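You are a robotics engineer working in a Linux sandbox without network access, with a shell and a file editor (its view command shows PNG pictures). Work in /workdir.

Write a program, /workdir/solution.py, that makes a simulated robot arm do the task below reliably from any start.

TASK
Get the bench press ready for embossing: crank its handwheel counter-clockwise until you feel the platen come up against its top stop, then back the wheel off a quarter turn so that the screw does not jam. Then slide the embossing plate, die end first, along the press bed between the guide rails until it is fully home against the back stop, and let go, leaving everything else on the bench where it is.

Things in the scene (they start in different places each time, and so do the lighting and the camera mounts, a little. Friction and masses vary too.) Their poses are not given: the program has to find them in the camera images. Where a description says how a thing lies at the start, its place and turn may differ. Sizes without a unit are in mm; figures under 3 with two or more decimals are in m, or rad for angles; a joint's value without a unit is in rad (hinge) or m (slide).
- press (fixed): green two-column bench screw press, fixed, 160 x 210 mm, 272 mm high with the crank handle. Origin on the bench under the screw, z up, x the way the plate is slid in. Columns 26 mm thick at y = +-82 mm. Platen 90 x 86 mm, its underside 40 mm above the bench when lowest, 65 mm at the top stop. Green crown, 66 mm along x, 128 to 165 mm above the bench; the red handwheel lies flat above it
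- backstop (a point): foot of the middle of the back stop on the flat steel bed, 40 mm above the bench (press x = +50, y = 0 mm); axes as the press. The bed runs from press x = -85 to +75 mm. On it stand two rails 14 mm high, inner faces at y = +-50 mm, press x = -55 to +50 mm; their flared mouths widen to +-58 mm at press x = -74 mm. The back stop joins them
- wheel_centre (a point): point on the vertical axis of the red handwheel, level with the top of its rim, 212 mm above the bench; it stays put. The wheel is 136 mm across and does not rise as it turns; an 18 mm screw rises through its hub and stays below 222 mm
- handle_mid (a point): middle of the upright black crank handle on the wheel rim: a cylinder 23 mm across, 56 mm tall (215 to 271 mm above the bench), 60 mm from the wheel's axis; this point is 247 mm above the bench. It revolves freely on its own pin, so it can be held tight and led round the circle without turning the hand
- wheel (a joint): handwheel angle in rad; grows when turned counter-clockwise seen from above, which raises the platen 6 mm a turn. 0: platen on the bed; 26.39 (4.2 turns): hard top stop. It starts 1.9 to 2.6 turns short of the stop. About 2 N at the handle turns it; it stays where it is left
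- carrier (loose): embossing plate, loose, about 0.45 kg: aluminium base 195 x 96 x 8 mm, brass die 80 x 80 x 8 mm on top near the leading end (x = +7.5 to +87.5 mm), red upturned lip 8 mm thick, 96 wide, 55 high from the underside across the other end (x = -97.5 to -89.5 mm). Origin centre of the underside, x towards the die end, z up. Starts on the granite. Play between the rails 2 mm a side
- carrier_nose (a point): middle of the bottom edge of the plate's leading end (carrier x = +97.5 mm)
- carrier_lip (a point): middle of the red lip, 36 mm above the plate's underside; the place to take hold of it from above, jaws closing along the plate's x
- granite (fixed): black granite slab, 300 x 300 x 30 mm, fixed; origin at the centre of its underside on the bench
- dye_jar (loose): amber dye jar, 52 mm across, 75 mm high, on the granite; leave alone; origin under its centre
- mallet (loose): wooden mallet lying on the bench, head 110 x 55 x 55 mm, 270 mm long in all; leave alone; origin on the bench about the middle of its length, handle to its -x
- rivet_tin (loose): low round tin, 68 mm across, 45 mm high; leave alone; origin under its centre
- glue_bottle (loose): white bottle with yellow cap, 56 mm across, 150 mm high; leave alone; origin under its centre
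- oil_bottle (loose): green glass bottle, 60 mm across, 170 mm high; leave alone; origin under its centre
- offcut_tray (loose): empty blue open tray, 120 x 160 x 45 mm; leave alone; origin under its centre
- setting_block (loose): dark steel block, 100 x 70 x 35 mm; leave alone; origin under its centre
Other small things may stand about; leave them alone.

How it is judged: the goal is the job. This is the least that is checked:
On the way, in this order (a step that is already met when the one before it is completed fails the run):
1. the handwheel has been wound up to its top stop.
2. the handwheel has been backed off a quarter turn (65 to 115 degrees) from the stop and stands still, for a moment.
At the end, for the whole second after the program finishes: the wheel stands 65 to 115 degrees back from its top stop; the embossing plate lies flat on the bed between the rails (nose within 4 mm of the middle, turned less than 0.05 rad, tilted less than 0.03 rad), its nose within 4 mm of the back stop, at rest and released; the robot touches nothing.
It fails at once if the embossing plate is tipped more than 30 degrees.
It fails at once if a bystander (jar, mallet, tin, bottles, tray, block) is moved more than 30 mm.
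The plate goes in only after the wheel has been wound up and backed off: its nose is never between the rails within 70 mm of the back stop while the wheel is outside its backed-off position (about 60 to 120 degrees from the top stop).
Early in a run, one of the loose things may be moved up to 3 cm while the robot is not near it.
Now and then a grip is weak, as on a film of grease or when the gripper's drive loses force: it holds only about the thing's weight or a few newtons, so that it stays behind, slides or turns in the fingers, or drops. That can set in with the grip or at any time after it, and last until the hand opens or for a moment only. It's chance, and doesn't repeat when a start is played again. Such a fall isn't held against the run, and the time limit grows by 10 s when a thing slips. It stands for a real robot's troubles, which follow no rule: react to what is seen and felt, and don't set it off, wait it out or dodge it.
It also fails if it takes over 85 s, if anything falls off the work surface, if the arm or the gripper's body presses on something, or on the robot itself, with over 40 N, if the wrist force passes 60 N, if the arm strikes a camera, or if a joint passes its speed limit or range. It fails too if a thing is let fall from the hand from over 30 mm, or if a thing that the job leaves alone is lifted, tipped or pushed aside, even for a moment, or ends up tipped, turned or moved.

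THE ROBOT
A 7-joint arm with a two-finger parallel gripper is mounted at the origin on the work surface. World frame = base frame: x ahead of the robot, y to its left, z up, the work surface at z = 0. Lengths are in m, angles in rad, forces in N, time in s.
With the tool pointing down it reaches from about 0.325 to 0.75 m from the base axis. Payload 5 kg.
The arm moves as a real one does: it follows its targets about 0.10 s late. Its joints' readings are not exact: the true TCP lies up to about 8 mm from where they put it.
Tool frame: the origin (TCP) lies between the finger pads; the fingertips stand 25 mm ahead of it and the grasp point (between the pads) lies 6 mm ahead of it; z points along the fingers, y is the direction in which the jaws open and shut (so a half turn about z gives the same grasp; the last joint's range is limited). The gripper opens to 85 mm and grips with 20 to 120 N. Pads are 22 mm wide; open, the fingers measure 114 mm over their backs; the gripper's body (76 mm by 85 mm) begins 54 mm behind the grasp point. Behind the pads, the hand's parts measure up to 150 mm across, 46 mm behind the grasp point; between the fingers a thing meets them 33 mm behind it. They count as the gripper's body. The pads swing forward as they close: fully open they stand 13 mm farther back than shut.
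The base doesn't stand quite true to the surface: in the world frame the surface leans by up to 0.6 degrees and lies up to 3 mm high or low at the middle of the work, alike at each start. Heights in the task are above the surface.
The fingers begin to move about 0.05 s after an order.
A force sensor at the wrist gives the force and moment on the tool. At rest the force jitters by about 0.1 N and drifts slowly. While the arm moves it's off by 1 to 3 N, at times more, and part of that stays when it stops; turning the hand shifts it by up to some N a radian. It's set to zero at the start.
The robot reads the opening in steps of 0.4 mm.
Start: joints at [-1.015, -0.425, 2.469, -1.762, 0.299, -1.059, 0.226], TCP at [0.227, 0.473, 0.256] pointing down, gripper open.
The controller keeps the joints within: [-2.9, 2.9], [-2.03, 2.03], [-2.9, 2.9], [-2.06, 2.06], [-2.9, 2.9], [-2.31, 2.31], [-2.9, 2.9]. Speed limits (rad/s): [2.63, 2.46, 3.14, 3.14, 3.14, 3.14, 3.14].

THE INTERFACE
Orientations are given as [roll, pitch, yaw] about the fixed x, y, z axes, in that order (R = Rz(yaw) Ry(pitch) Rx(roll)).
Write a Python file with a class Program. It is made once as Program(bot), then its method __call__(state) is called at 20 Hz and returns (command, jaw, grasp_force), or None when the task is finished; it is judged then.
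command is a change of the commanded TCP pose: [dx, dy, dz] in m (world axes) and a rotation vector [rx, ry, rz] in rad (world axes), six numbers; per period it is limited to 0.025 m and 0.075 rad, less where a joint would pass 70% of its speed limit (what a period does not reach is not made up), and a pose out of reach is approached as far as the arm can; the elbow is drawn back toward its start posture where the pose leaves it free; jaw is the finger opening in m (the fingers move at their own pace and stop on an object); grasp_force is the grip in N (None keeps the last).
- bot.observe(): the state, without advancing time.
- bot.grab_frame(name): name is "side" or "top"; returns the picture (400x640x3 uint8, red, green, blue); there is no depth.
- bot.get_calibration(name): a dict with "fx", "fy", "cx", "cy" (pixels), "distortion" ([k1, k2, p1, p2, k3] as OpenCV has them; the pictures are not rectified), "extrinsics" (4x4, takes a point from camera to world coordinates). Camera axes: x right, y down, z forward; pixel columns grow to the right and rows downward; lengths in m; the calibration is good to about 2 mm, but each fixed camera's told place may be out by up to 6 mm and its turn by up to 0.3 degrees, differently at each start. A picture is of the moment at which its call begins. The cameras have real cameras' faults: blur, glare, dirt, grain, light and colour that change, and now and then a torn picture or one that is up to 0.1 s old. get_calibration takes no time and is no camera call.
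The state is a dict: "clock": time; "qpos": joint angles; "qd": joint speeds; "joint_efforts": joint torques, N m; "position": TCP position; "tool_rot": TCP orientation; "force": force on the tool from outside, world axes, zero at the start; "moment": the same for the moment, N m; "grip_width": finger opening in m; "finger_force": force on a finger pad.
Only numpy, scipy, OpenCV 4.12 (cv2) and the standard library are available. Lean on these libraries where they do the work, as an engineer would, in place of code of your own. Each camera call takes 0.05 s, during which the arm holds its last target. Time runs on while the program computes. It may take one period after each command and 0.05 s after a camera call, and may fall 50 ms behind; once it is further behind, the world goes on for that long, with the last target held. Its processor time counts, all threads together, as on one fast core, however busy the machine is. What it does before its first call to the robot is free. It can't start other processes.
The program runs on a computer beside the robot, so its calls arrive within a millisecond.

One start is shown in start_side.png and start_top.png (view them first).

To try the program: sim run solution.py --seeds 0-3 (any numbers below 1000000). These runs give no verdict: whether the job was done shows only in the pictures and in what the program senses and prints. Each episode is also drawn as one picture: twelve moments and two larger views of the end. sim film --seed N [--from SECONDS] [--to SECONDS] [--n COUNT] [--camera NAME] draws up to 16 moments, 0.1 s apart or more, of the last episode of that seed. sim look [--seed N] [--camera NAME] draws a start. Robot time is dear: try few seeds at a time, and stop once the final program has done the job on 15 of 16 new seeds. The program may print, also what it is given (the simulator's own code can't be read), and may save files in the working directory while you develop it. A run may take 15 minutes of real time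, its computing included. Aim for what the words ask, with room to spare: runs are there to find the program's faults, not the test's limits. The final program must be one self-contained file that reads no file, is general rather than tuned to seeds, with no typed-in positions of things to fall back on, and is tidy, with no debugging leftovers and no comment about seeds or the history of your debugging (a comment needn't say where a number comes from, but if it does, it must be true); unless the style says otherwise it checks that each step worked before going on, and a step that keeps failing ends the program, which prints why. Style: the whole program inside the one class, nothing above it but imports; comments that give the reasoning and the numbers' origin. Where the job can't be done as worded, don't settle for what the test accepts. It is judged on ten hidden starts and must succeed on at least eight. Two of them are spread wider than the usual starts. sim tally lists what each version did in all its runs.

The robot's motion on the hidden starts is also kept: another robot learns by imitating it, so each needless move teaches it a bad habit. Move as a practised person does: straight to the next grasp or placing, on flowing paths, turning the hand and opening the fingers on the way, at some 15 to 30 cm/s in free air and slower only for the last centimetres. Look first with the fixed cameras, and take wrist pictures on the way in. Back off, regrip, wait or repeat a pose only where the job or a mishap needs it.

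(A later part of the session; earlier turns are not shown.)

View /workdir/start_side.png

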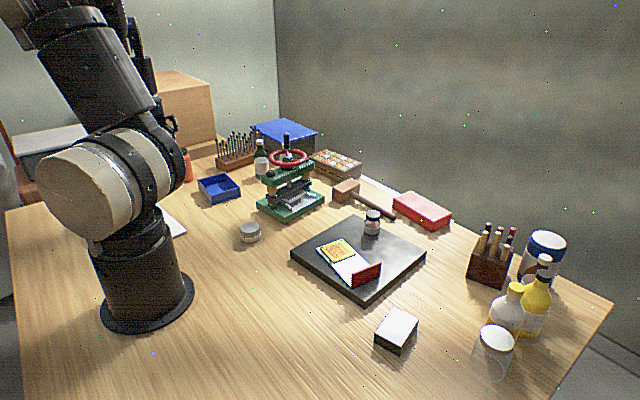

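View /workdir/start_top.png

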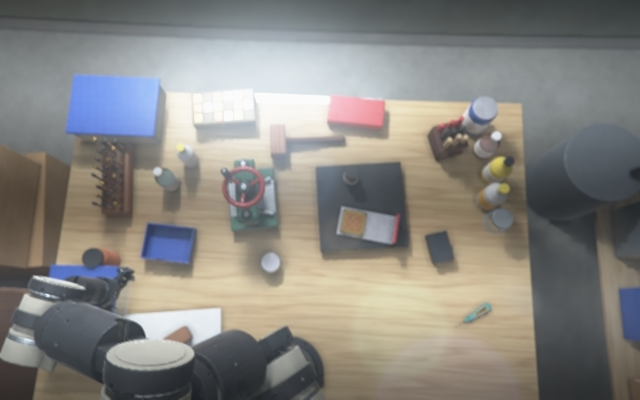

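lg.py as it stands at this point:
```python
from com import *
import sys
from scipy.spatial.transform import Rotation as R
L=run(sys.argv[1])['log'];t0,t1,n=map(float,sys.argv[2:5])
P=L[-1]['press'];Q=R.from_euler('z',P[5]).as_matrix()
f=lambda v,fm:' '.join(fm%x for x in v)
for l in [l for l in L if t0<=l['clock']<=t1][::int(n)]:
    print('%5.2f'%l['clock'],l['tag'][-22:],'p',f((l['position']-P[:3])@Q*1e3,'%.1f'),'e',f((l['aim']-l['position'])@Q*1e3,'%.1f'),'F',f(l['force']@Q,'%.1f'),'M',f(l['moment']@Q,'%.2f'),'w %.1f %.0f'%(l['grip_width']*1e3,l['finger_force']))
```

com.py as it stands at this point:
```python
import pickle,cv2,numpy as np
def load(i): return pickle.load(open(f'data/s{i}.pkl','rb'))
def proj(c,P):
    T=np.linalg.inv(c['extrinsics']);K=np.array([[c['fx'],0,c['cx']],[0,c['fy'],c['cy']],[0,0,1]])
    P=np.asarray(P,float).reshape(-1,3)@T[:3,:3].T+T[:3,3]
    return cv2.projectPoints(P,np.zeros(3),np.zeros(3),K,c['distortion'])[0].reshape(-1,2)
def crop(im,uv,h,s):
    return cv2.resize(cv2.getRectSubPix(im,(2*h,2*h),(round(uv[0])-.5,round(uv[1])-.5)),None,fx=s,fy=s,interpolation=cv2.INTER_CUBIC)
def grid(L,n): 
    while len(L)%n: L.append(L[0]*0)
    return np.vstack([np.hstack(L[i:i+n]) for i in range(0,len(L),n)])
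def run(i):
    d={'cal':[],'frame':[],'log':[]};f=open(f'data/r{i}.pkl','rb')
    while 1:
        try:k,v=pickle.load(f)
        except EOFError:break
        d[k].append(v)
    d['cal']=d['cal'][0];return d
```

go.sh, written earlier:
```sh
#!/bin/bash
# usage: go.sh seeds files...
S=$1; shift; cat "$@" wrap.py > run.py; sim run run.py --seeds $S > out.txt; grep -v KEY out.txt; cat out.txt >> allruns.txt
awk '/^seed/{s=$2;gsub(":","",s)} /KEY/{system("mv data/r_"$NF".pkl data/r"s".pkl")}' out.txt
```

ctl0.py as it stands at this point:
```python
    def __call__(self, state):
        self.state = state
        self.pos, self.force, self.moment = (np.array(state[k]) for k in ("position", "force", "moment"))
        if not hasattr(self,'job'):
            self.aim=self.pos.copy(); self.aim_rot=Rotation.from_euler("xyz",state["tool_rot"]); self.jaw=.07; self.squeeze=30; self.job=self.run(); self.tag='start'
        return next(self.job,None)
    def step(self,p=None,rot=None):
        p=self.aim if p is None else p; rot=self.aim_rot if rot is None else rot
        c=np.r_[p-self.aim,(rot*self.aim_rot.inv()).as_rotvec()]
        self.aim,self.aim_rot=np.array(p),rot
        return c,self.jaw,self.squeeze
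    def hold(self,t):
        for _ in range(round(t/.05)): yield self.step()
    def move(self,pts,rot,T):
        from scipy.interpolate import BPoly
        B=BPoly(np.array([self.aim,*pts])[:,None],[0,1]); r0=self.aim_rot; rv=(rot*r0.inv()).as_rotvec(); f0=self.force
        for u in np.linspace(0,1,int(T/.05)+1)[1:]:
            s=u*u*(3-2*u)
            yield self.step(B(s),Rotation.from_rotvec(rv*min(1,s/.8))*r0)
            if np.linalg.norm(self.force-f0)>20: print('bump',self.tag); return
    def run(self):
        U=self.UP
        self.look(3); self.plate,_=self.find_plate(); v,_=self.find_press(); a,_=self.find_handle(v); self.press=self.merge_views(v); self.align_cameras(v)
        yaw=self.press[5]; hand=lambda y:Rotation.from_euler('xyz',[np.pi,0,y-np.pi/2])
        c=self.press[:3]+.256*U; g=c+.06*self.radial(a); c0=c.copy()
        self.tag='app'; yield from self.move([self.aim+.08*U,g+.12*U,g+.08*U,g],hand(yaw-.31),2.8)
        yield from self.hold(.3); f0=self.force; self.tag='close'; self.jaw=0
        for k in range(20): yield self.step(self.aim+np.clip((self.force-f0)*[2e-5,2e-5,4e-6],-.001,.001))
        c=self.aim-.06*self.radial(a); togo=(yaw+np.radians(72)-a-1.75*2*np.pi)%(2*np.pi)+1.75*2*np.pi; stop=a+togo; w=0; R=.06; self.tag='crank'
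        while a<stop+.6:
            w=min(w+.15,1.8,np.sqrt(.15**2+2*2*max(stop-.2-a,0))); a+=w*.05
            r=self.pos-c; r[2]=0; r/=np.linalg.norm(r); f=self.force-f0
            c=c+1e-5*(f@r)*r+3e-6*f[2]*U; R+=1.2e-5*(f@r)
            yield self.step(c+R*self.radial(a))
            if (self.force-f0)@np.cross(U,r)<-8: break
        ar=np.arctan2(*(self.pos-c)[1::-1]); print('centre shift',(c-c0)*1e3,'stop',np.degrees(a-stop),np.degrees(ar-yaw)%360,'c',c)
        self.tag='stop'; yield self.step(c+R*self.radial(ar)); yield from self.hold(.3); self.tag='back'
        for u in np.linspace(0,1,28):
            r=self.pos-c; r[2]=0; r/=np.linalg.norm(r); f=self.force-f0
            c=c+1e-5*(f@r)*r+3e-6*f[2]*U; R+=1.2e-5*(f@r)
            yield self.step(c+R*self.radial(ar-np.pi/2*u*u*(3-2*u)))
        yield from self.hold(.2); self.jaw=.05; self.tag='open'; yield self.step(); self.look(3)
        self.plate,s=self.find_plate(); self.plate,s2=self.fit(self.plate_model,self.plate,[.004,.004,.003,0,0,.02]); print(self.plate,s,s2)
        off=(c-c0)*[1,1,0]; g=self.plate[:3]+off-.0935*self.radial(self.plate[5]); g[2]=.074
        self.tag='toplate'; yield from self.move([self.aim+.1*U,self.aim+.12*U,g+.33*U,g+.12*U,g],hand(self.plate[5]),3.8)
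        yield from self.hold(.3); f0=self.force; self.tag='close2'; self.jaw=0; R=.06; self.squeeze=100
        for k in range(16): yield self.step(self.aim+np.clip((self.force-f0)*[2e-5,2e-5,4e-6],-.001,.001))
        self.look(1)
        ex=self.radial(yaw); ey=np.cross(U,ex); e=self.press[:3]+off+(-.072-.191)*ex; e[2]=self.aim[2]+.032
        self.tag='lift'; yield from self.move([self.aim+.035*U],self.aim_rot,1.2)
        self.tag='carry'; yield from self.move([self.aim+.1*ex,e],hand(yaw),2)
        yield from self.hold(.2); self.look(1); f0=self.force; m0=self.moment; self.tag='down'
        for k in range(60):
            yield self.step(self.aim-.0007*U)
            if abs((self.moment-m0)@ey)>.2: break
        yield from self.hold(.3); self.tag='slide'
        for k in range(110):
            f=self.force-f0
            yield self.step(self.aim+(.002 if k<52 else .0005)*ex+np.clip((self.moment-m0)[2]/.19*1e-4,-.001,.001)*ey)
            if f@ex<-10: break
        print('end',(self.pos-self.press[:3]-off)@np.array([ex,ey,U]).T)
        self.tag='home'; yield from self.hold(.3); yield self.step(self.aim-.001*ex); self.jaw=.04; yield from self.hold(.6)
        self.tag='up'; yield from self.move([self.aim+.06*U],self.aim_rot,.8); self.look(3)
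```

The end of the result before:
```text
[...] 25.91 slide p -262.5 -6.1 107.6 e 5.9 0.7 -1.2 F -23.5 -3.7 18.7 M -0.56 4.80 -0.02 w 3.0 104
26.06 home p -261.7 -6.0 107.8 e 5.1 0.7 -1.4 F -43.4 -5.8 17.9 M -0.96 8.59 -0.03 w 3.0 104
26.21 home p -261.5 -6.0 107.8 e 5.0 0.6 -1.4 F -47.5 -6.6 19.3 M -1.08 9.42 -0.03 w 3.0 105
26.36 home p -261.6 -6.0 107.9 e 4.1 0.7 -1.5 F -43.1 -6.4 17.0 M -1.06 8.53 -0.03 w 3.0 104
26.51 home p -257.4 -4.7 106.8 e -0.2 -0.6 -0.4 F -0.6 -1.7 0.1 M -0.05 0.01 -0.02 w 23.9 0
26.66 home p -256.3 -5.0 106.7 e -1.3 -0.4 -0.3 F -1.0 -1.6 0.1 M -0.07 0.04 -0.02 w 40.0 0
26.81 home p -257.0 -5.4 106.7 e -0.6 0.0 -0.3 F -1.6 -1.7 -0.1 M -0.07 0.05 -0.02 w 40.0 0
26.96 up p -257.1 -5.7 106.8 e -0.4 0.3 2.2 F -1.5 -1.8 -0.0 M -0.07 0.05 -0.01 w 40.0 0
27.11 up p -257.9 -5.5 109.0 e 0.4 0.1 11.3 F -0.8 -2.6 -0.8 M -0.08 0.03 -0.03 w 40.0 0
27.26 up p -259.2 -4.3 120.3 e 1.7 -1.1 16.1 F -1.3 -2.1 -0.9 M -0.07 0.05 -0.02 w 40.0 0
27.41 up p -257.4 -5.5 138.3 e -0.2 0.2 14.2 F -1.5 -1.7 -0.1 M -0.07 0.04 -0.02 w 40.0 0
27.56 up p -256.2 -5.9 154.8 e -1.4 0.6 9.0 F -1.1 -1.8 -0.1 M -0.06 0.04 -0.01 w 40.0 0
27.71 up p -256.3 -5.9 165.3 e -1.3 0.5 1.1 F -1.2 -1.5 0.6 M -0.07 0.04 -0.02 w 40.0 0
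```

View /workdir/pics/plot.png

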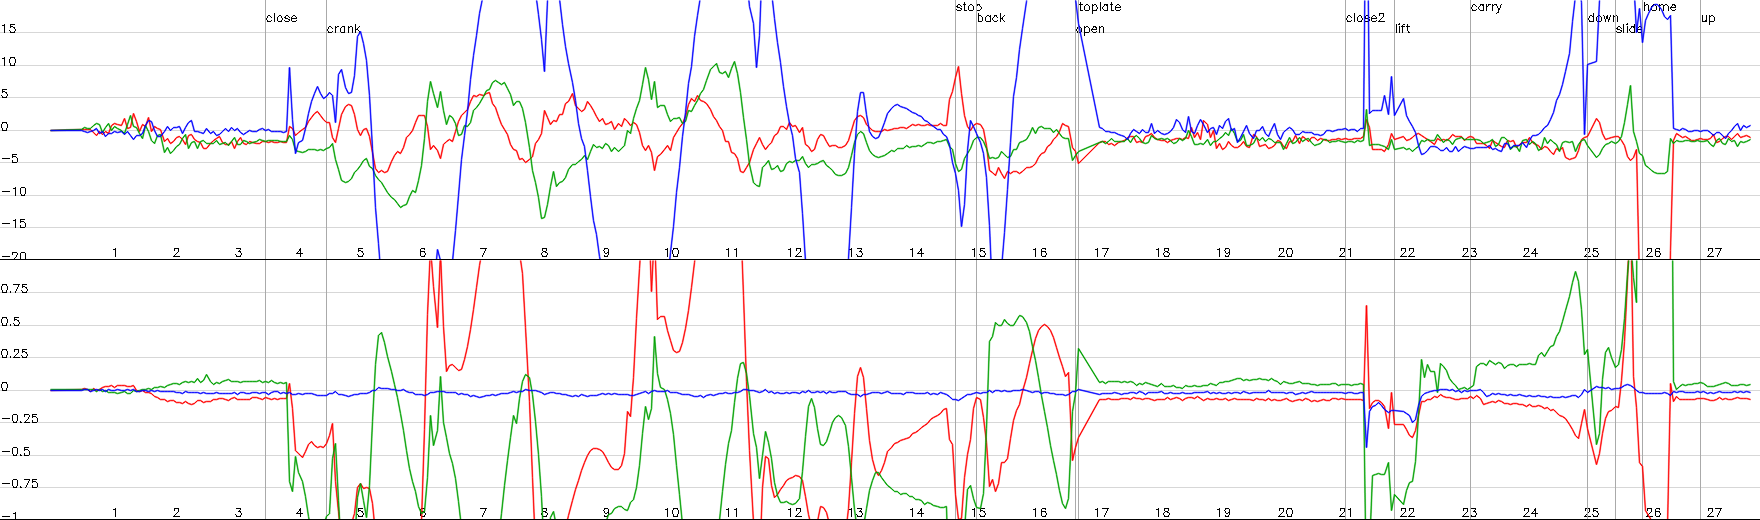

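```bash
cd /workdir; sim film --seed 0 --from 21.2 --to 26 --n 12; python3 lg.py 0 3.7 11.6 3; python3 - <<'E'
from com import *
d=run(0);print([(round(t,1),n) for t,n,f in d['frame']])
F=d['frame'];L=[crop(f,proj(d['cal'][n],[.55,-.1,.1])[0],120,2.5) for t,n,f in [F[i] for i in (8,12,14,11,13,15)]]
cv2.imwrite('pics/a.png',grid(L,3)[...,::-1])
E
```

View /workdir/pics/film_15_0.png

View /workdir/pics/a.png

```text
picture: /workdir/pics/part_0_0.png
 3.71 close p 56.2 -21.8 256.6 e -0.3 0.0 -0.6 F -1.9 -1.7 -0.2 M -0.07 0.05 -0.01 w 49.4 0
 3.86 close p 56.1 -21.8 256.1 e -0.2 -0.0 -0.1 F -1.9 -1.8 -0.2 M -0.07 0.06 -0.02 w 26.9 0
 4.01 close p 56.4 -21.9 256.3 e -0.4 0.0 -0.3 F -0.9 -3.2 -3.6 M -0.47 -0.51 -0.03 w 22.4 33
 4.16 close p 56.4 -21.9 256.3 e -0.3 -0.0 -0.3 F 0.3 -3.2 0.2 M -0.47 -0.82 -0.03 w 22.4 34
 4.31 close p 56.4 -21.9 256.3 e -0.1 -0.1 -0.2 F 2.5 -3.0 5.6 M -0.43 -1.20 -0.04 w 22.4 34
 4.46 close p 56.4 -21.9 256.3 e 0.1 -0.2 -0.2 F 1.6 -3.1 4.8 M -0.44 -1.04 -0.05 w 22.4 34
 4.61 crank p 56.4 -21.9 256.3 e 1.2 2.3 -0.1 F -1.1 -2.1 5.4 M -0.26 -0.53 -0.02 w 22.4 34
 4.76 crank p 56.6 -21.0 256.3 e 3.0 7.8 -0.0 F 2.5 -7.7 9.4 M -1.18 -1.27 -0.03 w 22.4 35
 4.91 crank p 58.6 -14.5 256.2 e 2.8 12.1 0.1 F 3.8 -7.4 5.8 M -1.03 -1.45 -0.04 w 22.4 35
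 5.06 crank p 60.4 -3.2 255.9 e -0.1 15.6 0.5 F -0.9 -5.4 15.2 M -0.72 -0.72 -0.03 w 22.4 35
 5.21 crank p 59.3 11.9 255.8 e -4.5 15.9 0.7 F -1.0 -5.6 5.3 M -0.76 -0.74 -0.02 w 22.4 34
 5.36 crank p 53.5 28.4 255.7 e -8.4 12.5 0.7 F -6.5 -7.6 -17.5 M -1.37 0.42 0.02 w 22.4 32
 5.51 crank p 43.7 41.7 255.6 e -11.6 9.0 0.6 F -6.4 -9.7 -28.3 M -1.81 0.25 0.01 w 22.4 32
 5.66 crank p 31.1 51.6 255.4 e -14.0 5.1 0.5 F -3.3 -11.3 -35.7 M -2.05 -0.06 -0.00 w 22.4 31
 5.81 crank p 16.5 57.6 255.3 e -15.5 0.7 0.3 F -1.2 -11.4 -41.4 M -2.04 -0.46 -0.01 w 22.4 31
 5.96 crank p 1.3 59.6 255.1 e -16.1 -3.8 0.0 F 1.1 -9.6 -41.9 M -1.72 -0.78 -0.03 w 22.4 31
 6.11 crank p -13.4 57.7 254.9 e -16.1 -8.3 -0.1 F 2.2 -1.2 -35.9 M -0.30 -0.93 -0.04 w 22.4 32
 6.26 crank p -29.7 50.9 254.8 e -12.5 -10.9 -0.3 F -2.4 5.7 -24.8 M 0.79 -0.43 -0.02 w 22.4 33
 6.41 crank p -43.2 40.1 254.9 e -8.7 -12.7 -0.5 F -2.3 3.0 -24.6 M 0.49 -0.25 -0.01 w 22.4 33
 6.56 crank p -52.6 26.9 255.0 e -5.1 -14.5 -0.9 F -1.8 2.0 -20.2 M 0.20 -0.57 -0.02 w 22.4 33
 6.71 crank p -58.2 11.2 255.0 e -0.8 -14.7 -1.0 F 2.2 -0.7 -4.6 M 0.16 -1.06 -0.03 w 22.4 34
 6.86 crank p -59.4 -5.3 255.1 e 3.5 -14.0 -1.1 F 4.4 1.1 7.8 M 0.46 -1.57 -0.05 w 22.4 36
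 7.01 crank p -56.1 -21.2 255.3 e 7.6 -12.3 -1.2 F 5.4 4.1 17.9 M 0.96 -1.79 -0.06 w 22.4 37
 7.16 crank p -48.9 -35.3 255.5 e 11.2 -9.7 -1.1 F 5.8 6.3 27.1 M 1.44 -1.65 -0.04 w 22.4 37
 7.31 crank p -38.4 -46.8 255.8 e 14.2 -6.3 -1.1 F 2.1 7.3 30.8 M 1.66 -1.15 -0.03 w 22.4 38
 7.46 crank p -25.4 -55.1 256.0 e 16.3 -2.4 -1.0 F -0.7 6.4 32.0 M 1.43 -0.54 -0.03 w 22.4 38
 7.61 crank p -10.9 -59.8 256.2 e 17.5 1.9 -1.0 F -3.2 4.4 30.7 M 1.13 -0.26 -0.02 w 22.4 38
 7.76 crank p 3.4 -60.6 256.3 e 18.3 6.5 -0.8 F -5.0 1.1 30.4 M 0.48 0.12 0.00 w 22.4 38
 7.91 crank p 18.5 -57.6 256.5 e 16.9 10.7 -0.8 F -2.0 -8.1 21.4 M -1.22 -0.24 -0.00 w 22.4 37
 8.06 crank p 33.2 -50.4 256.7 e 13.9 13.7 -0.8 F 2.9 -13.5 9.0 M -2.17 -1.28 -0.04 w 22.4 36
 8.21 crank p 46.1 -39.1 256.4 e 9.4 15.7 -0.3 F 1.5 -6.4 28.9 M -1.05 -0.94 -0.02 w 22.4 38
 8.36 crank p 54.7 -25.5 256.4 e 5.3 17.1 -0.1 F 2.4 -7.9 16.2 M -1.17 -1.43 -0.04 w 22.4 37
 8.51 crank p 59.6 -9.7 256.2 e 0.8 17.0 0.1 F 5.6 -5.3 7.2 M -0.85 -1.56 -0.05 w 22.4 36
 8.66 crank p 60.0 6.7 256.1 e -3.6 16.0 0.3 F 2.8 -4.6 -1.4 M -0.62 -1.50 -0.03 w 22.4 35
 8.81 crank p 55.9 22.5 255.9 e -7.5 13.9 0.4 F 3.8 -3.3 -10.2 M -0.47 -1.40 -0.04 w 22.4 34
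 8.96 crank p 47.8 36.7 255.7 e -10.8 10.8 0.5 F 1.3 -2.5 -19.4 M -0.46 -1.15 -0.03 w 22.4 34
 9.11 crank p 36.2 48.0 255.5 e -13.3 7.0 0.4 F 1.0 -2.3 -28.1 M -0.56 -0.96 -0.03 w 22.4 33
 9.26 crank p 22.1 55.6 255.4 e -14.8 2.8 0.3 F 1.0 -3.3 -35.1 M -0.61 -0.90 -0.04 w 22.4 32
 9.41 crank p 6.6 59.2 255.2 e -15.3 -1.6 0.1 F 1.3 -0.0 -39.7 M -0.16 -0.93 -0.03 w 22.4 32
 9.56 crank p -8.6 58.6 255.2 e -15.3 -5.9 -0.3 F 0.8 3.3 -46.4 M 0.55 -0.75 -0.04 w 22.1 32
 9.71 crank p -24.0 53.8 255.0 e -13.4 -9.6 -0.4 F -3.2 9.6 -33.1 M 1.58 -0.13 -0.01 w 22.1 32
 9.86 crank p -39.0 44.1 255.0 e -9.3 -11.8 -0.7 F -6.2 7.4 -33.1 M 1.24 0.41 -0.00 w 22.1 32
10.01 crank p -49.9 31.4 255.1 e -5.5 -13.6 -1.1 F -3.0 3.8 -29.4 M 0.56 0.01 -0.01 w 22.1 33
10.16 crank p -57.0 16.0 255.1 e -1.3 -14.2 -1.3 F -1.2 1.8 -14.8 M 0.31 -0.34 -0.02 w 22.1 34
10.31 crank p -59.5 -0.7 255.2 e 3.0 -13.6 -1.5 F 1.0 1.0 -1.0 M 0.37 -1.04 -0.03 w 22.4 35
10.46 crank p -57.4 -17.1 255.4 e 7.2 -12.2 -1.5 F 4.8 2.9 9.8 M 0.79 -1.58 -0.04 w 22.4 37
10.61 crank p -51.0 -32.1 255.6 e 10.9 -9.8 -1.6 F 4.6 5.7 20.6 M 1.38 -1.76 -0.04 w 22.4 38
10.76 crank p -40.9 -44.6 255.8 e 14.1 -6.6 -1.5 F 3.2 9.3 29.0 M 1.93 -1.55 -0.03 w 22.4 38
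10.91 crank p -28.2 -53.8 256.0 e 16.4 -2.8 -1.5 F 0.6 8.9 31.8 M 2.14 -1.00 -0.02 w 22.4 39
11.06 crank p -13.7 -59.2 256.2 e 17.7 1.4 -1.4 F -1.8 8.1 32.4 M 1.89 -0.42 -0.02 w 22.4 39
11.21 crank p 0.7 -60.8 256.3 e 18.9 6.1 -1.2 F -4.5 8.7 32.0 M 1.84 0.09 -0.02 w 22.4 39
11.36 crank p 15.7 -58.6 256.5 e 18.1 10.6 -1.2 F -5.8 -1.5 23.8 M 0.07 0.13 0.00 w 22.4 38
11.51 crank p 30.6 -52.2 256.7 e 15.4 13.9 -1.2 F -2.1 -8.5 9.6 M -1.18 -0.44 -0.01 w 22.4 37
[(0.0, 'top'), (0.1, 'top'), (0.1, 'top'), (0.1, 'side'), (0.2, 'side'), (0.2, 'side'), (16.8, 'top'), (16.8, 'top'), (16.9, 'top'), (16.9, 'side'), (17.0, 'side'), (17.0, 'side'), (21.9, 'top'), (22.0, 'side'), (25.1, 'top'), (25.1, 'side'), (27.7, 'top'), (27.8, 'top'), (27.8, 'top'), (27.9, 'side'), (27.9, 'side'), (28.0, 'side')]
```

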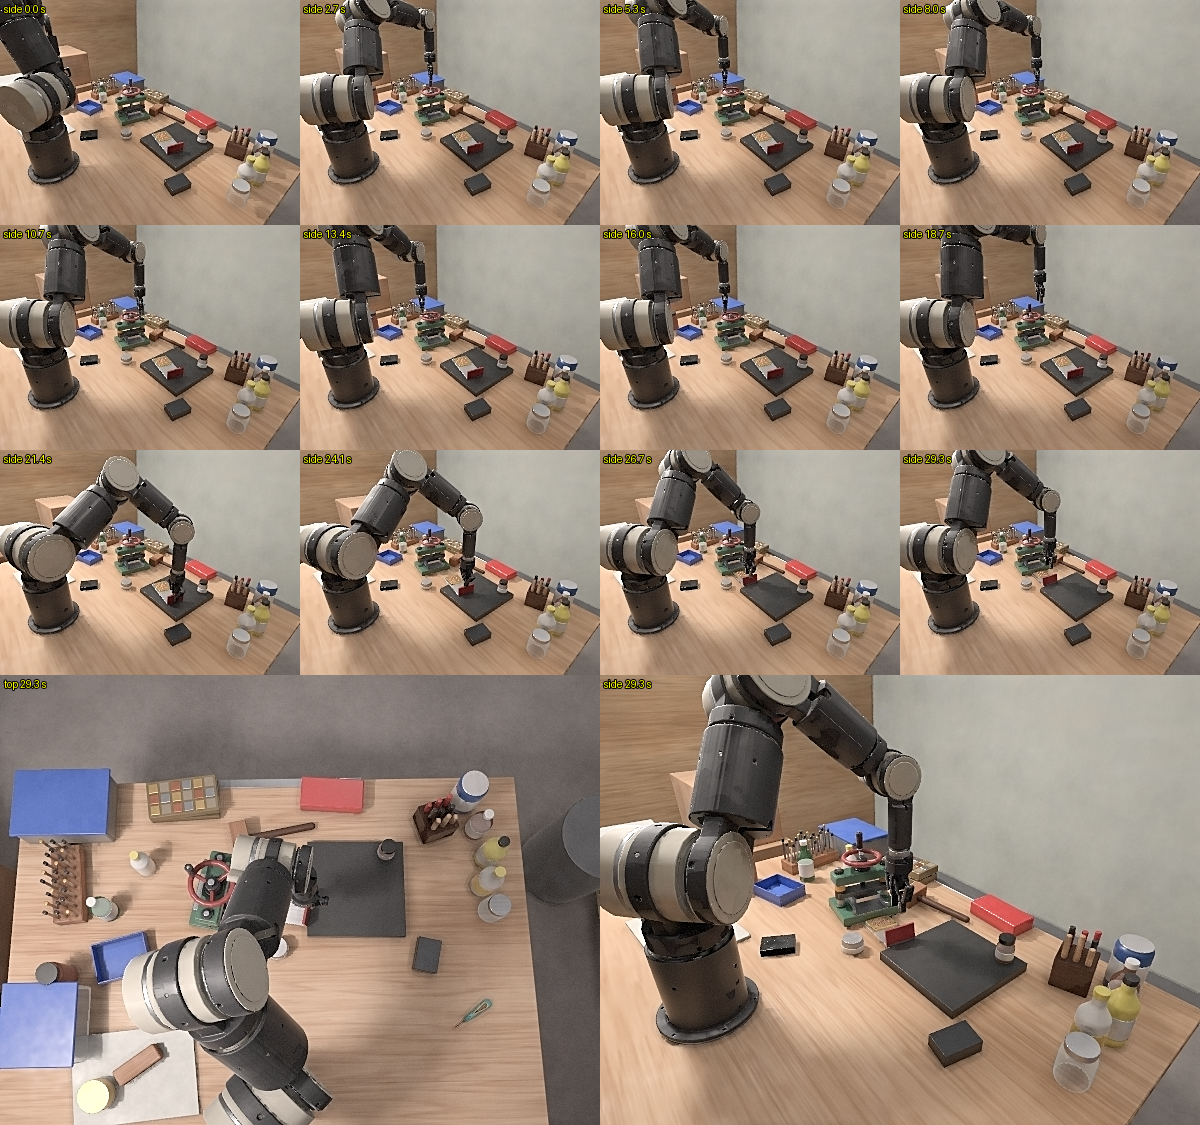

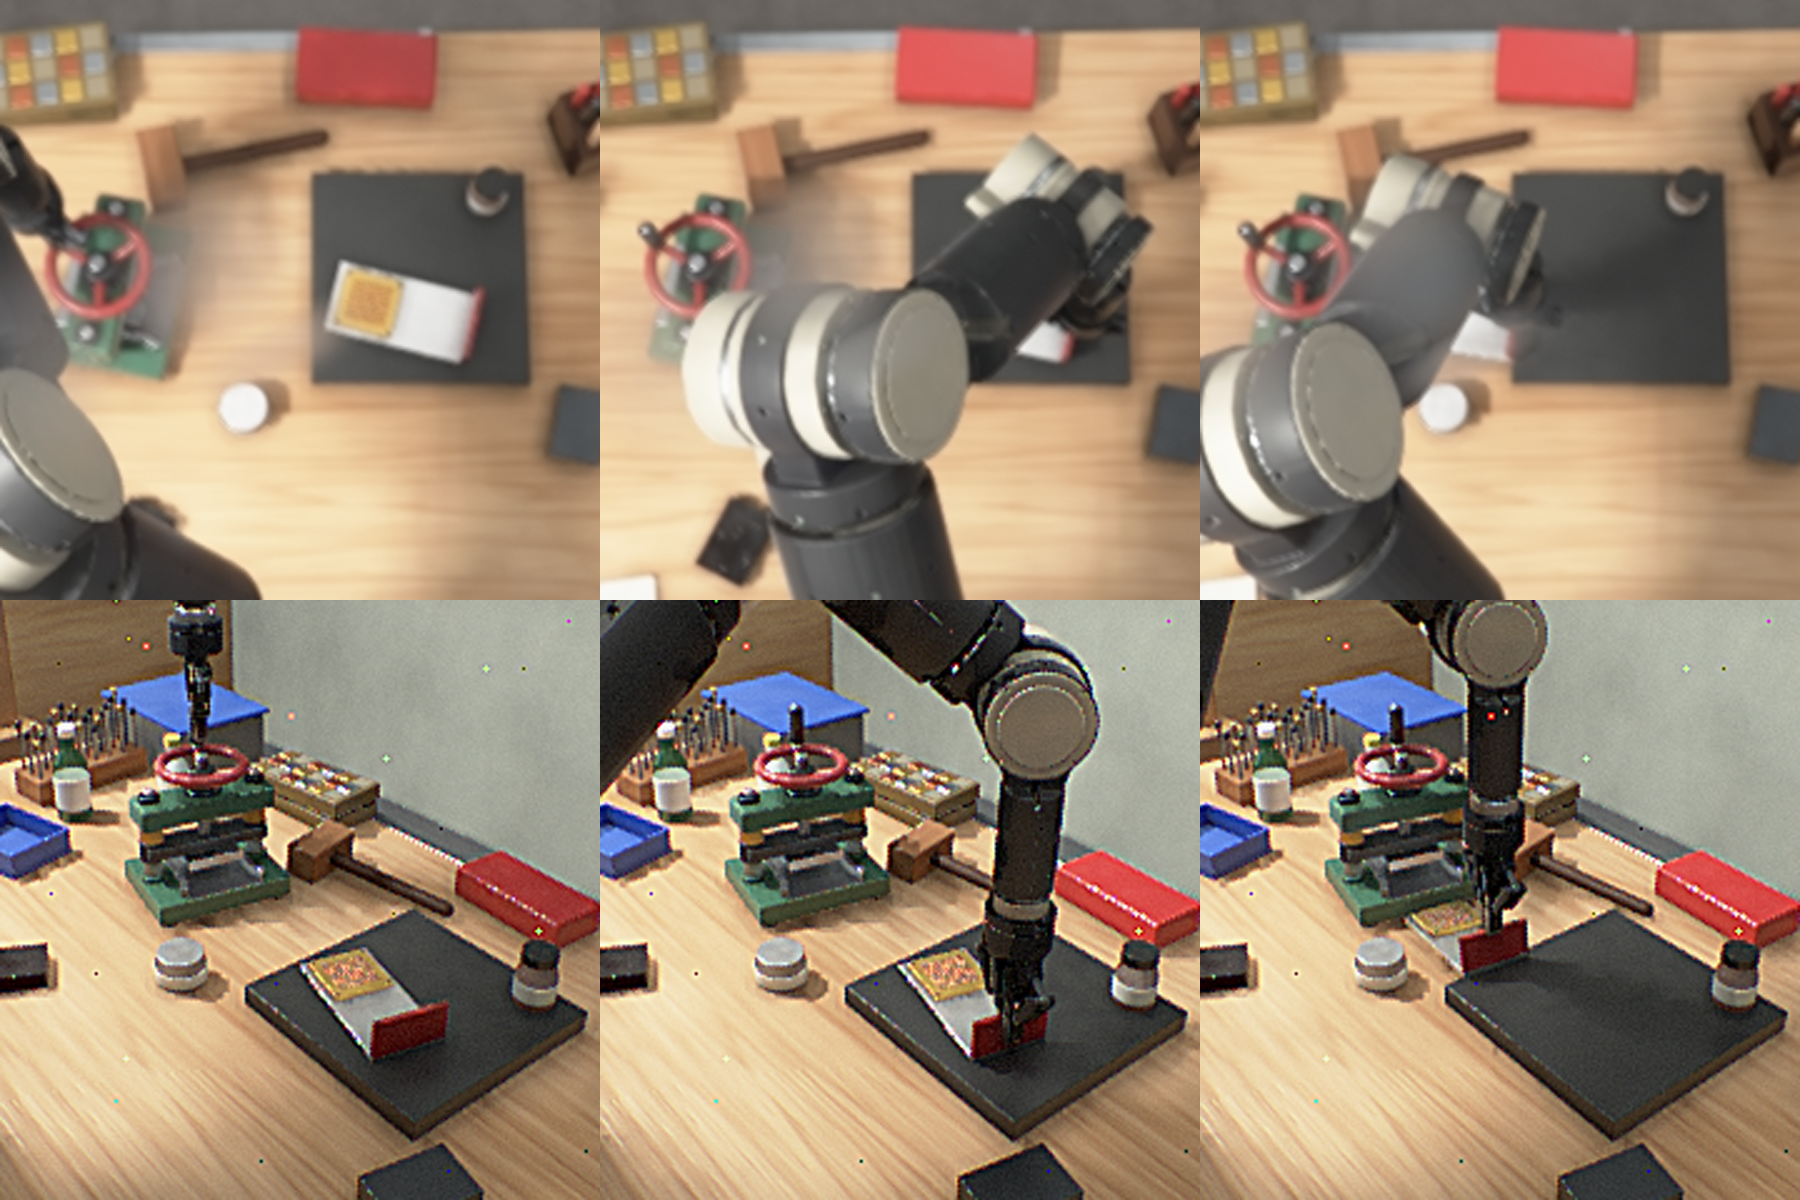

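```bash
cd /workdir; python3 - <<'E'
s=open('ctl0.py').read()
s=s[:s.index("        c=self.press[:3]+.256")]+'''        self.plate,s2=self.fit(self.plate_model,self.plate,[.004,.004,.003,0,0,.02]); print(self.plate)
        g=self.plate[:3]-.0935*self.radial(self.plate[5]); g[2]=.074; self.jaw=.04
        self.tag='toplate'; yield from self.move([self.aim+.2*U,np.array([.6,.2,.45]),g+.4*U,g+.12*U,g],hand(self.plate[5]),5)
        for z,F in((.074,120),(.082,120),(.067,120),(.074,50)):
            self.tag='z'; yield from self.move([np.r_[self.aim[:2],z]],self.aim_rot,.4); yield from self.hold(.2); f0=self.force; self.tag='close'; self.squeeze=F
            for k in range(20):
                self.jaw=max(0,self.jaw-.003); yield self.step(self.aim+np.clip((self.force-f0)*[2e-5,2e-5,4e-6],-.001,.001))
            self.tag='lift'; yield from self.move([self.aim+.025*U],self.aim_rot,.7); yield from self.hold(.8); self.look(1)
            self.tag='down'; yield from self.move([self.aim-.024*U],self.aim_rot,.8); self.jaw=.03; yield from self.hold(.3)
'''
open('ctl1.py','w').write(s)
E
./go.sh 1 vis.py ctl1.py; python3 lg.py 1 6.3 60 4
```

```text
seed 1: ran (23.87 s, 0.28 s of it while the program computed)
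  peaks (forces smoothed over 0.04 s; joint_speed as a share of its limit): {'wrist_N': 26.66, 'joint_speed': 0.45}
  printed:
    [ 0.49882129 -0.2925335   0.02048915  0.          0.          1.65292114]
seed 1 drawn, picture: /workdir/pics/film_16_1.png
1 run
 6.33 close p -575.2 173.2 75.1 e -0.3 0.1 -0.2 F 0.3 1.4 -0.1 M 0.01 0.00 -0.01 w 34.0 0
 6.53 close p -575.2 173.2 75.2 e -0.2 0.1 -0.3 F 0.1 1.3 -0.1 M 0.00 0.01 -0.01 w 22.1 0
 6.72 close p -575.3 173.2 75.2 e -0.1 0.1 -0.3 F 0.1 1.0 0.2 M -0.01 -0.00 -0.00 w 10.1 0
 6.92 close p -575.3 172.9 75.5 e -0.2 0.2 -0.4 F 1.1 1.0 9.1 M 0.01 -0.61 -0.02 w 6.4 118
 7.12 close p -575.3 172.9 75.5 e -0.2 0.2 -0.4 F -0.2 0.8 4.7 M -0.02 -0.35 -0.02 w 6.4 117
 7.33 lift p -574.9 173.0 75.7 e -0.5 0.1 5.0 F -0.6 1.4 -1.3 M -0.01 -0.10 -0.03 w 6.4 117
 7.53 lift p -574.2 173.0 82.8 e -1.2 0.1 9.0 F 0.0 1.7 -5.1 M 0.03 0.38 -0.01 w 6.4 117
 7.72 lift p -575.6 172.5 96.3 e 0.2 0.7 3.4 F -0.1 0.9 -4.0 M 0.02 0.39 0.00 w 6.4 117
 7.92 lift p -576.1 173.0 101.6 e 0.6 0.1 -1.4 F -0.1 1.2 -4.3 M 0.04 0.38 -0.01 w 6.4 117
 8.12 lift p -575.1 173.1 100.1 e -0.3 0.0 0.0 F 0.1 0.9 -4.6 M 0.03 0.39 -0.01 w 6.4 117
 8.32 lift p -575.2 173.5 99.8 e -0.3 -0.3 0.3 F 0.2 1.1 -4.4 M 0.03 0.40 -0.01 w 6.4 117
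 8.53 lift p -575.2 173.4 100.1 e -0.3 -0.2 0.0 F 0.2 1.2 -4.6 M 0.03 0.39 -0.01 w 6.4 117
 8.82 down p -575.3 173.2 100.4 e -0.2 -0.0 -2.5 F 0.1 1.2 -4.5 M 0.01 0.38 -0.00 w 6.4 117
 9.03 down p -576.2 172.7 97.8 e 0.8 0.4 -7.4 F -0.5 1.2 -4.5 M 0.03 0.41 -0.03 w 6.4 117
 9.22 down p -575.2 173.1 87.8 e -0.3 0.1 -6.1 F 0.2 0.4 -4.3 M 0.03 0.38 -0.01 w 6.4 117
 9.43 down p -574.7 173.1 79.0 e -0.8 0.0 -2.6 F 0.4 1.2 -4.9 M 0.03 0.40 -0.01 w 6.4 117
 9.62 down p -574.9 173.0 76.1 e -0.6 0.1 0.1 F 0.1 1.1 0.4 M -0.01 -0.01 -0.01 w 12.3 0
 9.82 z p -575.4 173.0 76.5 e -0.1 0.1 -0.1 F 0.2 1.2 0.3 M -0.01 0.00 -0.01 w 29.9 0
10.03 z p -575.1 173.1 77.1 e -0.4 0.0 3.7 F 0.2 1.0 -0.2 M -0.01 0.01 -0.01 w 29.9 0
10.22 z p -574.9 172.5 82.2 e -0.6 0.7 0.8 F 0.0 0.9 0.3 M -0.01 -0.01 -0.01 w 29.9 0
10.43 close p -575.5 172.5 84.2 e 0.0 0.6 -1.3 F 0.2 1.1 0.2 M 0.00 0.00 -0.01 w 29.9 0
10.62 close p -575.0 172.6 83.4 e -0.4 0.5 -0.4 F 0.1 0.8 -0.3 M 0.00 0.00 -0.00 w 21.3 0
10.82 close p -575.2 173.1 83.0 e -0.3 0.0 -0.1 F 0.3 1.1 -0.0 M -0.01 -0.00 -0.01 w 9.0 0
11.03 close p -575.4 173.0 83.4 e 0.1 0.1 -0.2 F 0.1 0.2 3.1 M -0.12 -0.23 0.02 w 5.6 118
11.22 close p -575.4 173.2 83.4 e 0.1 -0.2 -0.2 F 0.5 -0.0 2.3 M -0.22 -0.30 -0.06 w 5.6 117
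11.43 lift p -575.4 173.4 83.4 e 0.2 -0.4 0.3 F 0.1 0.2 -0.0 M -0.16 -0.31 -0.08 w 5.6 117
11.62 lift p -574.7 173.6 84.2 e -0.5 -0.6 7.2 F -0.6 1.0 -3.2 M -0.09 0.14 -0.05 w 5.6 117
11.82 lift p -573.9 172.4 94.4 e -1.3 0.6 8.1 F 0.5 0.6 -4.4 M 0.01 0.39 -0.02 w 5.6 117
12.03 lift p -575.7 172.7 106.7 e 0.5 0.2 1.5 F -0.4 0.5 -4.2 M 0.03 0.38 -0.01 w 5.6 118
12.22 lift p -575.6 173.0 109.4 e 0.4 0.0 -1.2 F 0.3 1.1 -4.1 M 0.03 0.39 0.01 w 5.6 118
12.43 lift p -574.6 172.8 107.8 e -0.7 0.1 0.4 F 0.1 1.2 -4.4 M 0.03 0.40 -0.01 w 5.6 117
12.62 lift p -574.6 172.8 108.0 e -0.6 0.2 0.2 F 0.3 1.1 -4.4 M 0.02 0.39 -0.01 w 5.6 117
12.82 lift p -575.0 172.8 108.3 e -0.2 0.2 -0.1 F 0.3 1.2 -4.3 M 0.01 0.40 -0.01 w 5.6 117
13.12 down p -575.2 173.0 108.4 e -0.0 0.0 -3.9 F 0.4 1.0 -4.2 M 0.01 0.38 -0.01 w 5.6 118
13.32 down p -576.1 173.2 103.9 e 0.8 -0.3 -7.7 F 0.4 0.7 -4.5 M 0.02 0.40 0.00 w 5.6 118
13.53 down p -575.0 173.4 93.2 e -0.3 -0.4 -5.3 F 0.1 1.1 -5.2 M 0.02 0.38 -0.01 w 5.6 118
13.72 down p -574.5 173.0 85.7 e -0.8 0.0 -1.5 F 0.5 1.2 -4.6 M 0.04 0.26 0.00 w 5.6 118
13.93 down p -574.8 172.8 84.2 e -0.5 0.2 -0.0 F 0.4 1.1 -0.1 M -0.00 -0.01 -0.01 w 19.1 0
14.12 z p -575.2 172.9 84.7 e -0.0 0.1 -3.0 F 0.3 1.0 0.0 M 0.00 -0.00 -0.00 w 29.9 0
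14.32 z p -576.5 172.6 80.9 e 1.2 0.4 -10.4 F 0.3 1.4 0.8 M -0.01 0.01 -0.01 w 29.9 0
14.53 z p -574.0 173.3 67.4 e -1.2 -0.3 0.5 F 0.7 1.4 -0.5 M 0.00 -0.00 -0.00 w 29.9 0
14.72 close p -574.0 172.8 66.8 e -1.3 0.2 1.2 F 0.2 1.2 0.1 M 0.00 -0.00 -0.00 w 29.9 0
14.93 close p -575.8 173.1 69.3 e 0.5 -0.1 -1.3 F 0.2 1.2 0.1 M -0.00 0.00 -0.01 w 18.3 0
15.12 close p -575.6 172.9 68.9 e 0.4 0.3 -0.9 F 4.0 5.7 27.9 M 0.76 -1.57 0.08 w 7.5 62
15.32 close p -575.6 172.7 68.9 e 0.4 0.7 -0.5 F -1.6 1.5 9.7 M 0.03 -0.29 0.14 w 6.7 118
15.53 close p -575.4 173.0 68.7 e 0.1 0.4 -0.3 F -0.9 0.8 3.5 M -0.11 -0.37 -0.00 w 7.5 36
15.72 lift p -575.2 173.3 68.7 e -0.1 0.1 1.4 F -0.8 0.6 1.1 M -0.19 -0.37 -0.10 w 7.5 35
15.93 lift p -573.9 173.8 70.8 e -1.4 -0.3 8.7 F 0.1 1.1 -3.9 M 0.04 0.29 -0.01 w 7.5 35
16.12 lift p -574.4 172.7 83.2 e -0.9 0.7 6.9 F 0.3 1.5 -2.7 M -0.01 -0.17 0.01 w 7.5 23
16.32 lift p -576.0 173.3 93.7 e 0.7 0.2 -0.3 F 0.7 0.8 -2.6 M 0.01 0.03 -0.00 w 7.1 35
16.52 lift p -575.5 173.4 94.2 e 0.2 -0.0 -0.7 F -0.3 1.3 -2.9 M -0.02 0.10 -0.03 w 7.1 35
16.73 lift p -574.6 173.3 93.1 e -0.7 0.2 0.4 F -0.1 1.3 -2.3 M 0.00 0.07 -0.00 w 7.1 35
16.93 lift p -574.7 173.2 93.3 e -0.6 0.2 0.2 F 0.5 1.3 -2.6 M 0.01 -0.05 0.02 w 7.1 35
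17.12 down p -575.0 173.2 93.6 e -0.3 0.2 -0.4 F 0.7 1.3 -2.6 M 0.01 -0.03 0.01 w 7.1 35
17.43 down p -575.5 173.4 93.5 e 0.2 0.0 -5.6 F 0.5 1.3 -2.4 M -0.03 -0.12 -0.03 w 7.1 35
17.62 down p -576.2 173.7 86.9 e 0.9 -0.3 -7.6 F -0.3 1.4 5.3 M -0.03 -0.11 0.02 w 7.1 43
17.82 down p -575.3 173.8 76.5 e 0.0 -0.4 -4.9 F -1.4 1.0 4.1 M -0.01 -0.08 -0.00 w 7.5 37
18.02 down p -574.8 173.6 70.0 e -0.5 -0.2 -0.5 F -1.3 1.3 3.4 M -0.01 -0.17 -0.01 w 7.5 36
18.23 down p -574.7 173.4 69.3 e -0.6 0.1 0.2 F -0.0 1.2 0.3 M -0.01 0.01 0.00 w 28.4 0
18.43 z p -575.2 173.5 69.9 e -0.1 -0.0 1.3 F 0.1 1.3 0.2 M 0.01 0.01 0.00 w 29.9 0
18.62 z p -574.7 173.6 71.8 e -0.6 -0.2 2.9 F -0.1 1.5 -0.3 M 0.01 0.00 -0.01 w 29.9 0
18.82 z p -575.0 172.5 75.9 e -0.3 0.9 -1.0 F 0.1 0.9 0.2 M -0.01 0.01 -0.00 w 29.9 0
19.02 close p -575.2 173.0 75.7 e -0.1 0.4 -0.8 F -0.0 1.2 0.1 M 0.00 0.02 0.00 w 27.3 0
19.23 close p -574.9 173.1 75.2 e -0.4 0.4 -0.3 F -0.1 1.1 -0.0 M -0.00 -0.01 -0.01 w 15.3 0
19.43 close p -575.0 173.0 75.3 e -0.2 0.5 -0.3 F 1.0 2.3 9.0 M 0.21 -0.63 0.01 w 7.5 49
19.62 close p -575.0 173.0 75.3 e -0.2 0.5 -0.1 F -0.7 0.9 7.3 M -0.06 -0.36 0.02 w 7.5 49
19.82 close p -575.0 173.1 75.3 e -0.4 0.4 -0.1 F -1.1 0.3 4.1 M -0.17 -0.25 -0.02 w 7.5 49
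20.02 lift p -574.9 173.3 75.4 e -0.4 0.2 3.3 F -0.9 0.8 -0.6 M -0.11 -0.22 -0.06 w 7.5 49
20.23 lift p -574.4 174.4 80.0 e -1.0 -0.9 9.2 F 0.9 1.1 -4.8 M 0.06 0.42 -0.00 w 7.5 49
20.43 lift p -575.6 173.4 93.4 e 0.2 0.1 5.2 F 0.6 0.2 -5.2 M 0.02 0.39 -0.01 w 7.5 49
20.62 lift p -576.1 173.4 101.5 e 0.7 0.1 -1.3 F -0.5 1.4 -4.2 M 0.02 0.39 -0.02 w 7.5 49
20.82 lift p -575.2 173.5 100.5 e -0.2 -0.0 -0.2 F -0.0 1.3 -4.5 M 0.03 0.39 -0.01 w 7.5 49
21.02 lift p -574.6 173.3 100.0 e -0.7 0.2 0.3 F 0.1 1.0 -4.7 M 0.03 0.39 -0.01 w 7.5 49
21.23 lift p -575.0 173.3 100.3 e -0.3 0.2 0.0 F -0.1 1.1 -4.8 M 0.03 0.40 -0.02 w 7.5 49
21.52 down p -575.1 173.4 100.5 e -0.2 0.1 -1.2 F 0.1 1.0 -4.6 M 0.02 0.39 -0.00 w 7.5 49
21.73 down p -575.7 173.4 99.5 e 0.4 0.1 -6.8 F -0.3 1.0 -3.4 M -0.00 0.36 -0.01 w 7.5 49
21.93 down p -575.9 174.2 90.7 e 0.5 -0.7 -6.8 F -0.2 1.5 -4.8 M 0.03 0.40 -0.01 w 7.5 49
22.12 down p -574.6 173.6 80.9 e -0.8 -0.1 -3.6 F 0.3 0.7 -5.2 M 0.01 0.39 -0.01 w 7.5 49
22.32 down p -574.7 173.4 76.3 e -0.7 0.1 -0.0 F -0.2 1.2 -2.5 M -0.04 0.05 0.01 w 7.5 49
22.52 down p -575.1 173.3 76.6 e -0.2 0.2 -0.3 F 0.0 1.2 0.3 M -0.01 0.02 -0.01 w 29.9 0
```

```bash
cd /workdir; python3 - <<'E'
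from com import *
L=[]
for sd,ks in((0,(11,13,15,21)),(1,(7,))):
  d=run(sd)
  for k in ks:
    t,n,f=d['frame'][k];l=min(d['log'],key=lambda l:abs(l['clock']-t));c=d['cal'][n];p=l['position']
    v=p-c['extrinsics'][:3,3];s=np.array([v[1],-v[0],0]);s/=np.linalg.norm(s)
    z,u=np.mgrid[.33:-.07:-.0005,-.09:.09:.0005];P=p+u[...,None]*s+z[...,None]*[0,0,1]
    im=cv2.remap(f,proj(c,P).reshape(*z.shape,2).astype(np.float32),None,cv2.INTER_CUBIC);im=(255*(im/255)**.7).astype(np.uint8)
    for h in range(-40,330,20): cv2.putText(im,str(h),(0,(330-h)*2+4),0,.4,(255,255,0)); [cv2.circle(im,(180+x*2,(330-h)*2),1,(0,255,255),-1) for x in(-40,-20,0,20,40)]
    L.append(im)
cv2.imwrite('pics/a.png',np.hstack(L)[...,::-1])
E
```

View /workdir/pics/a.png

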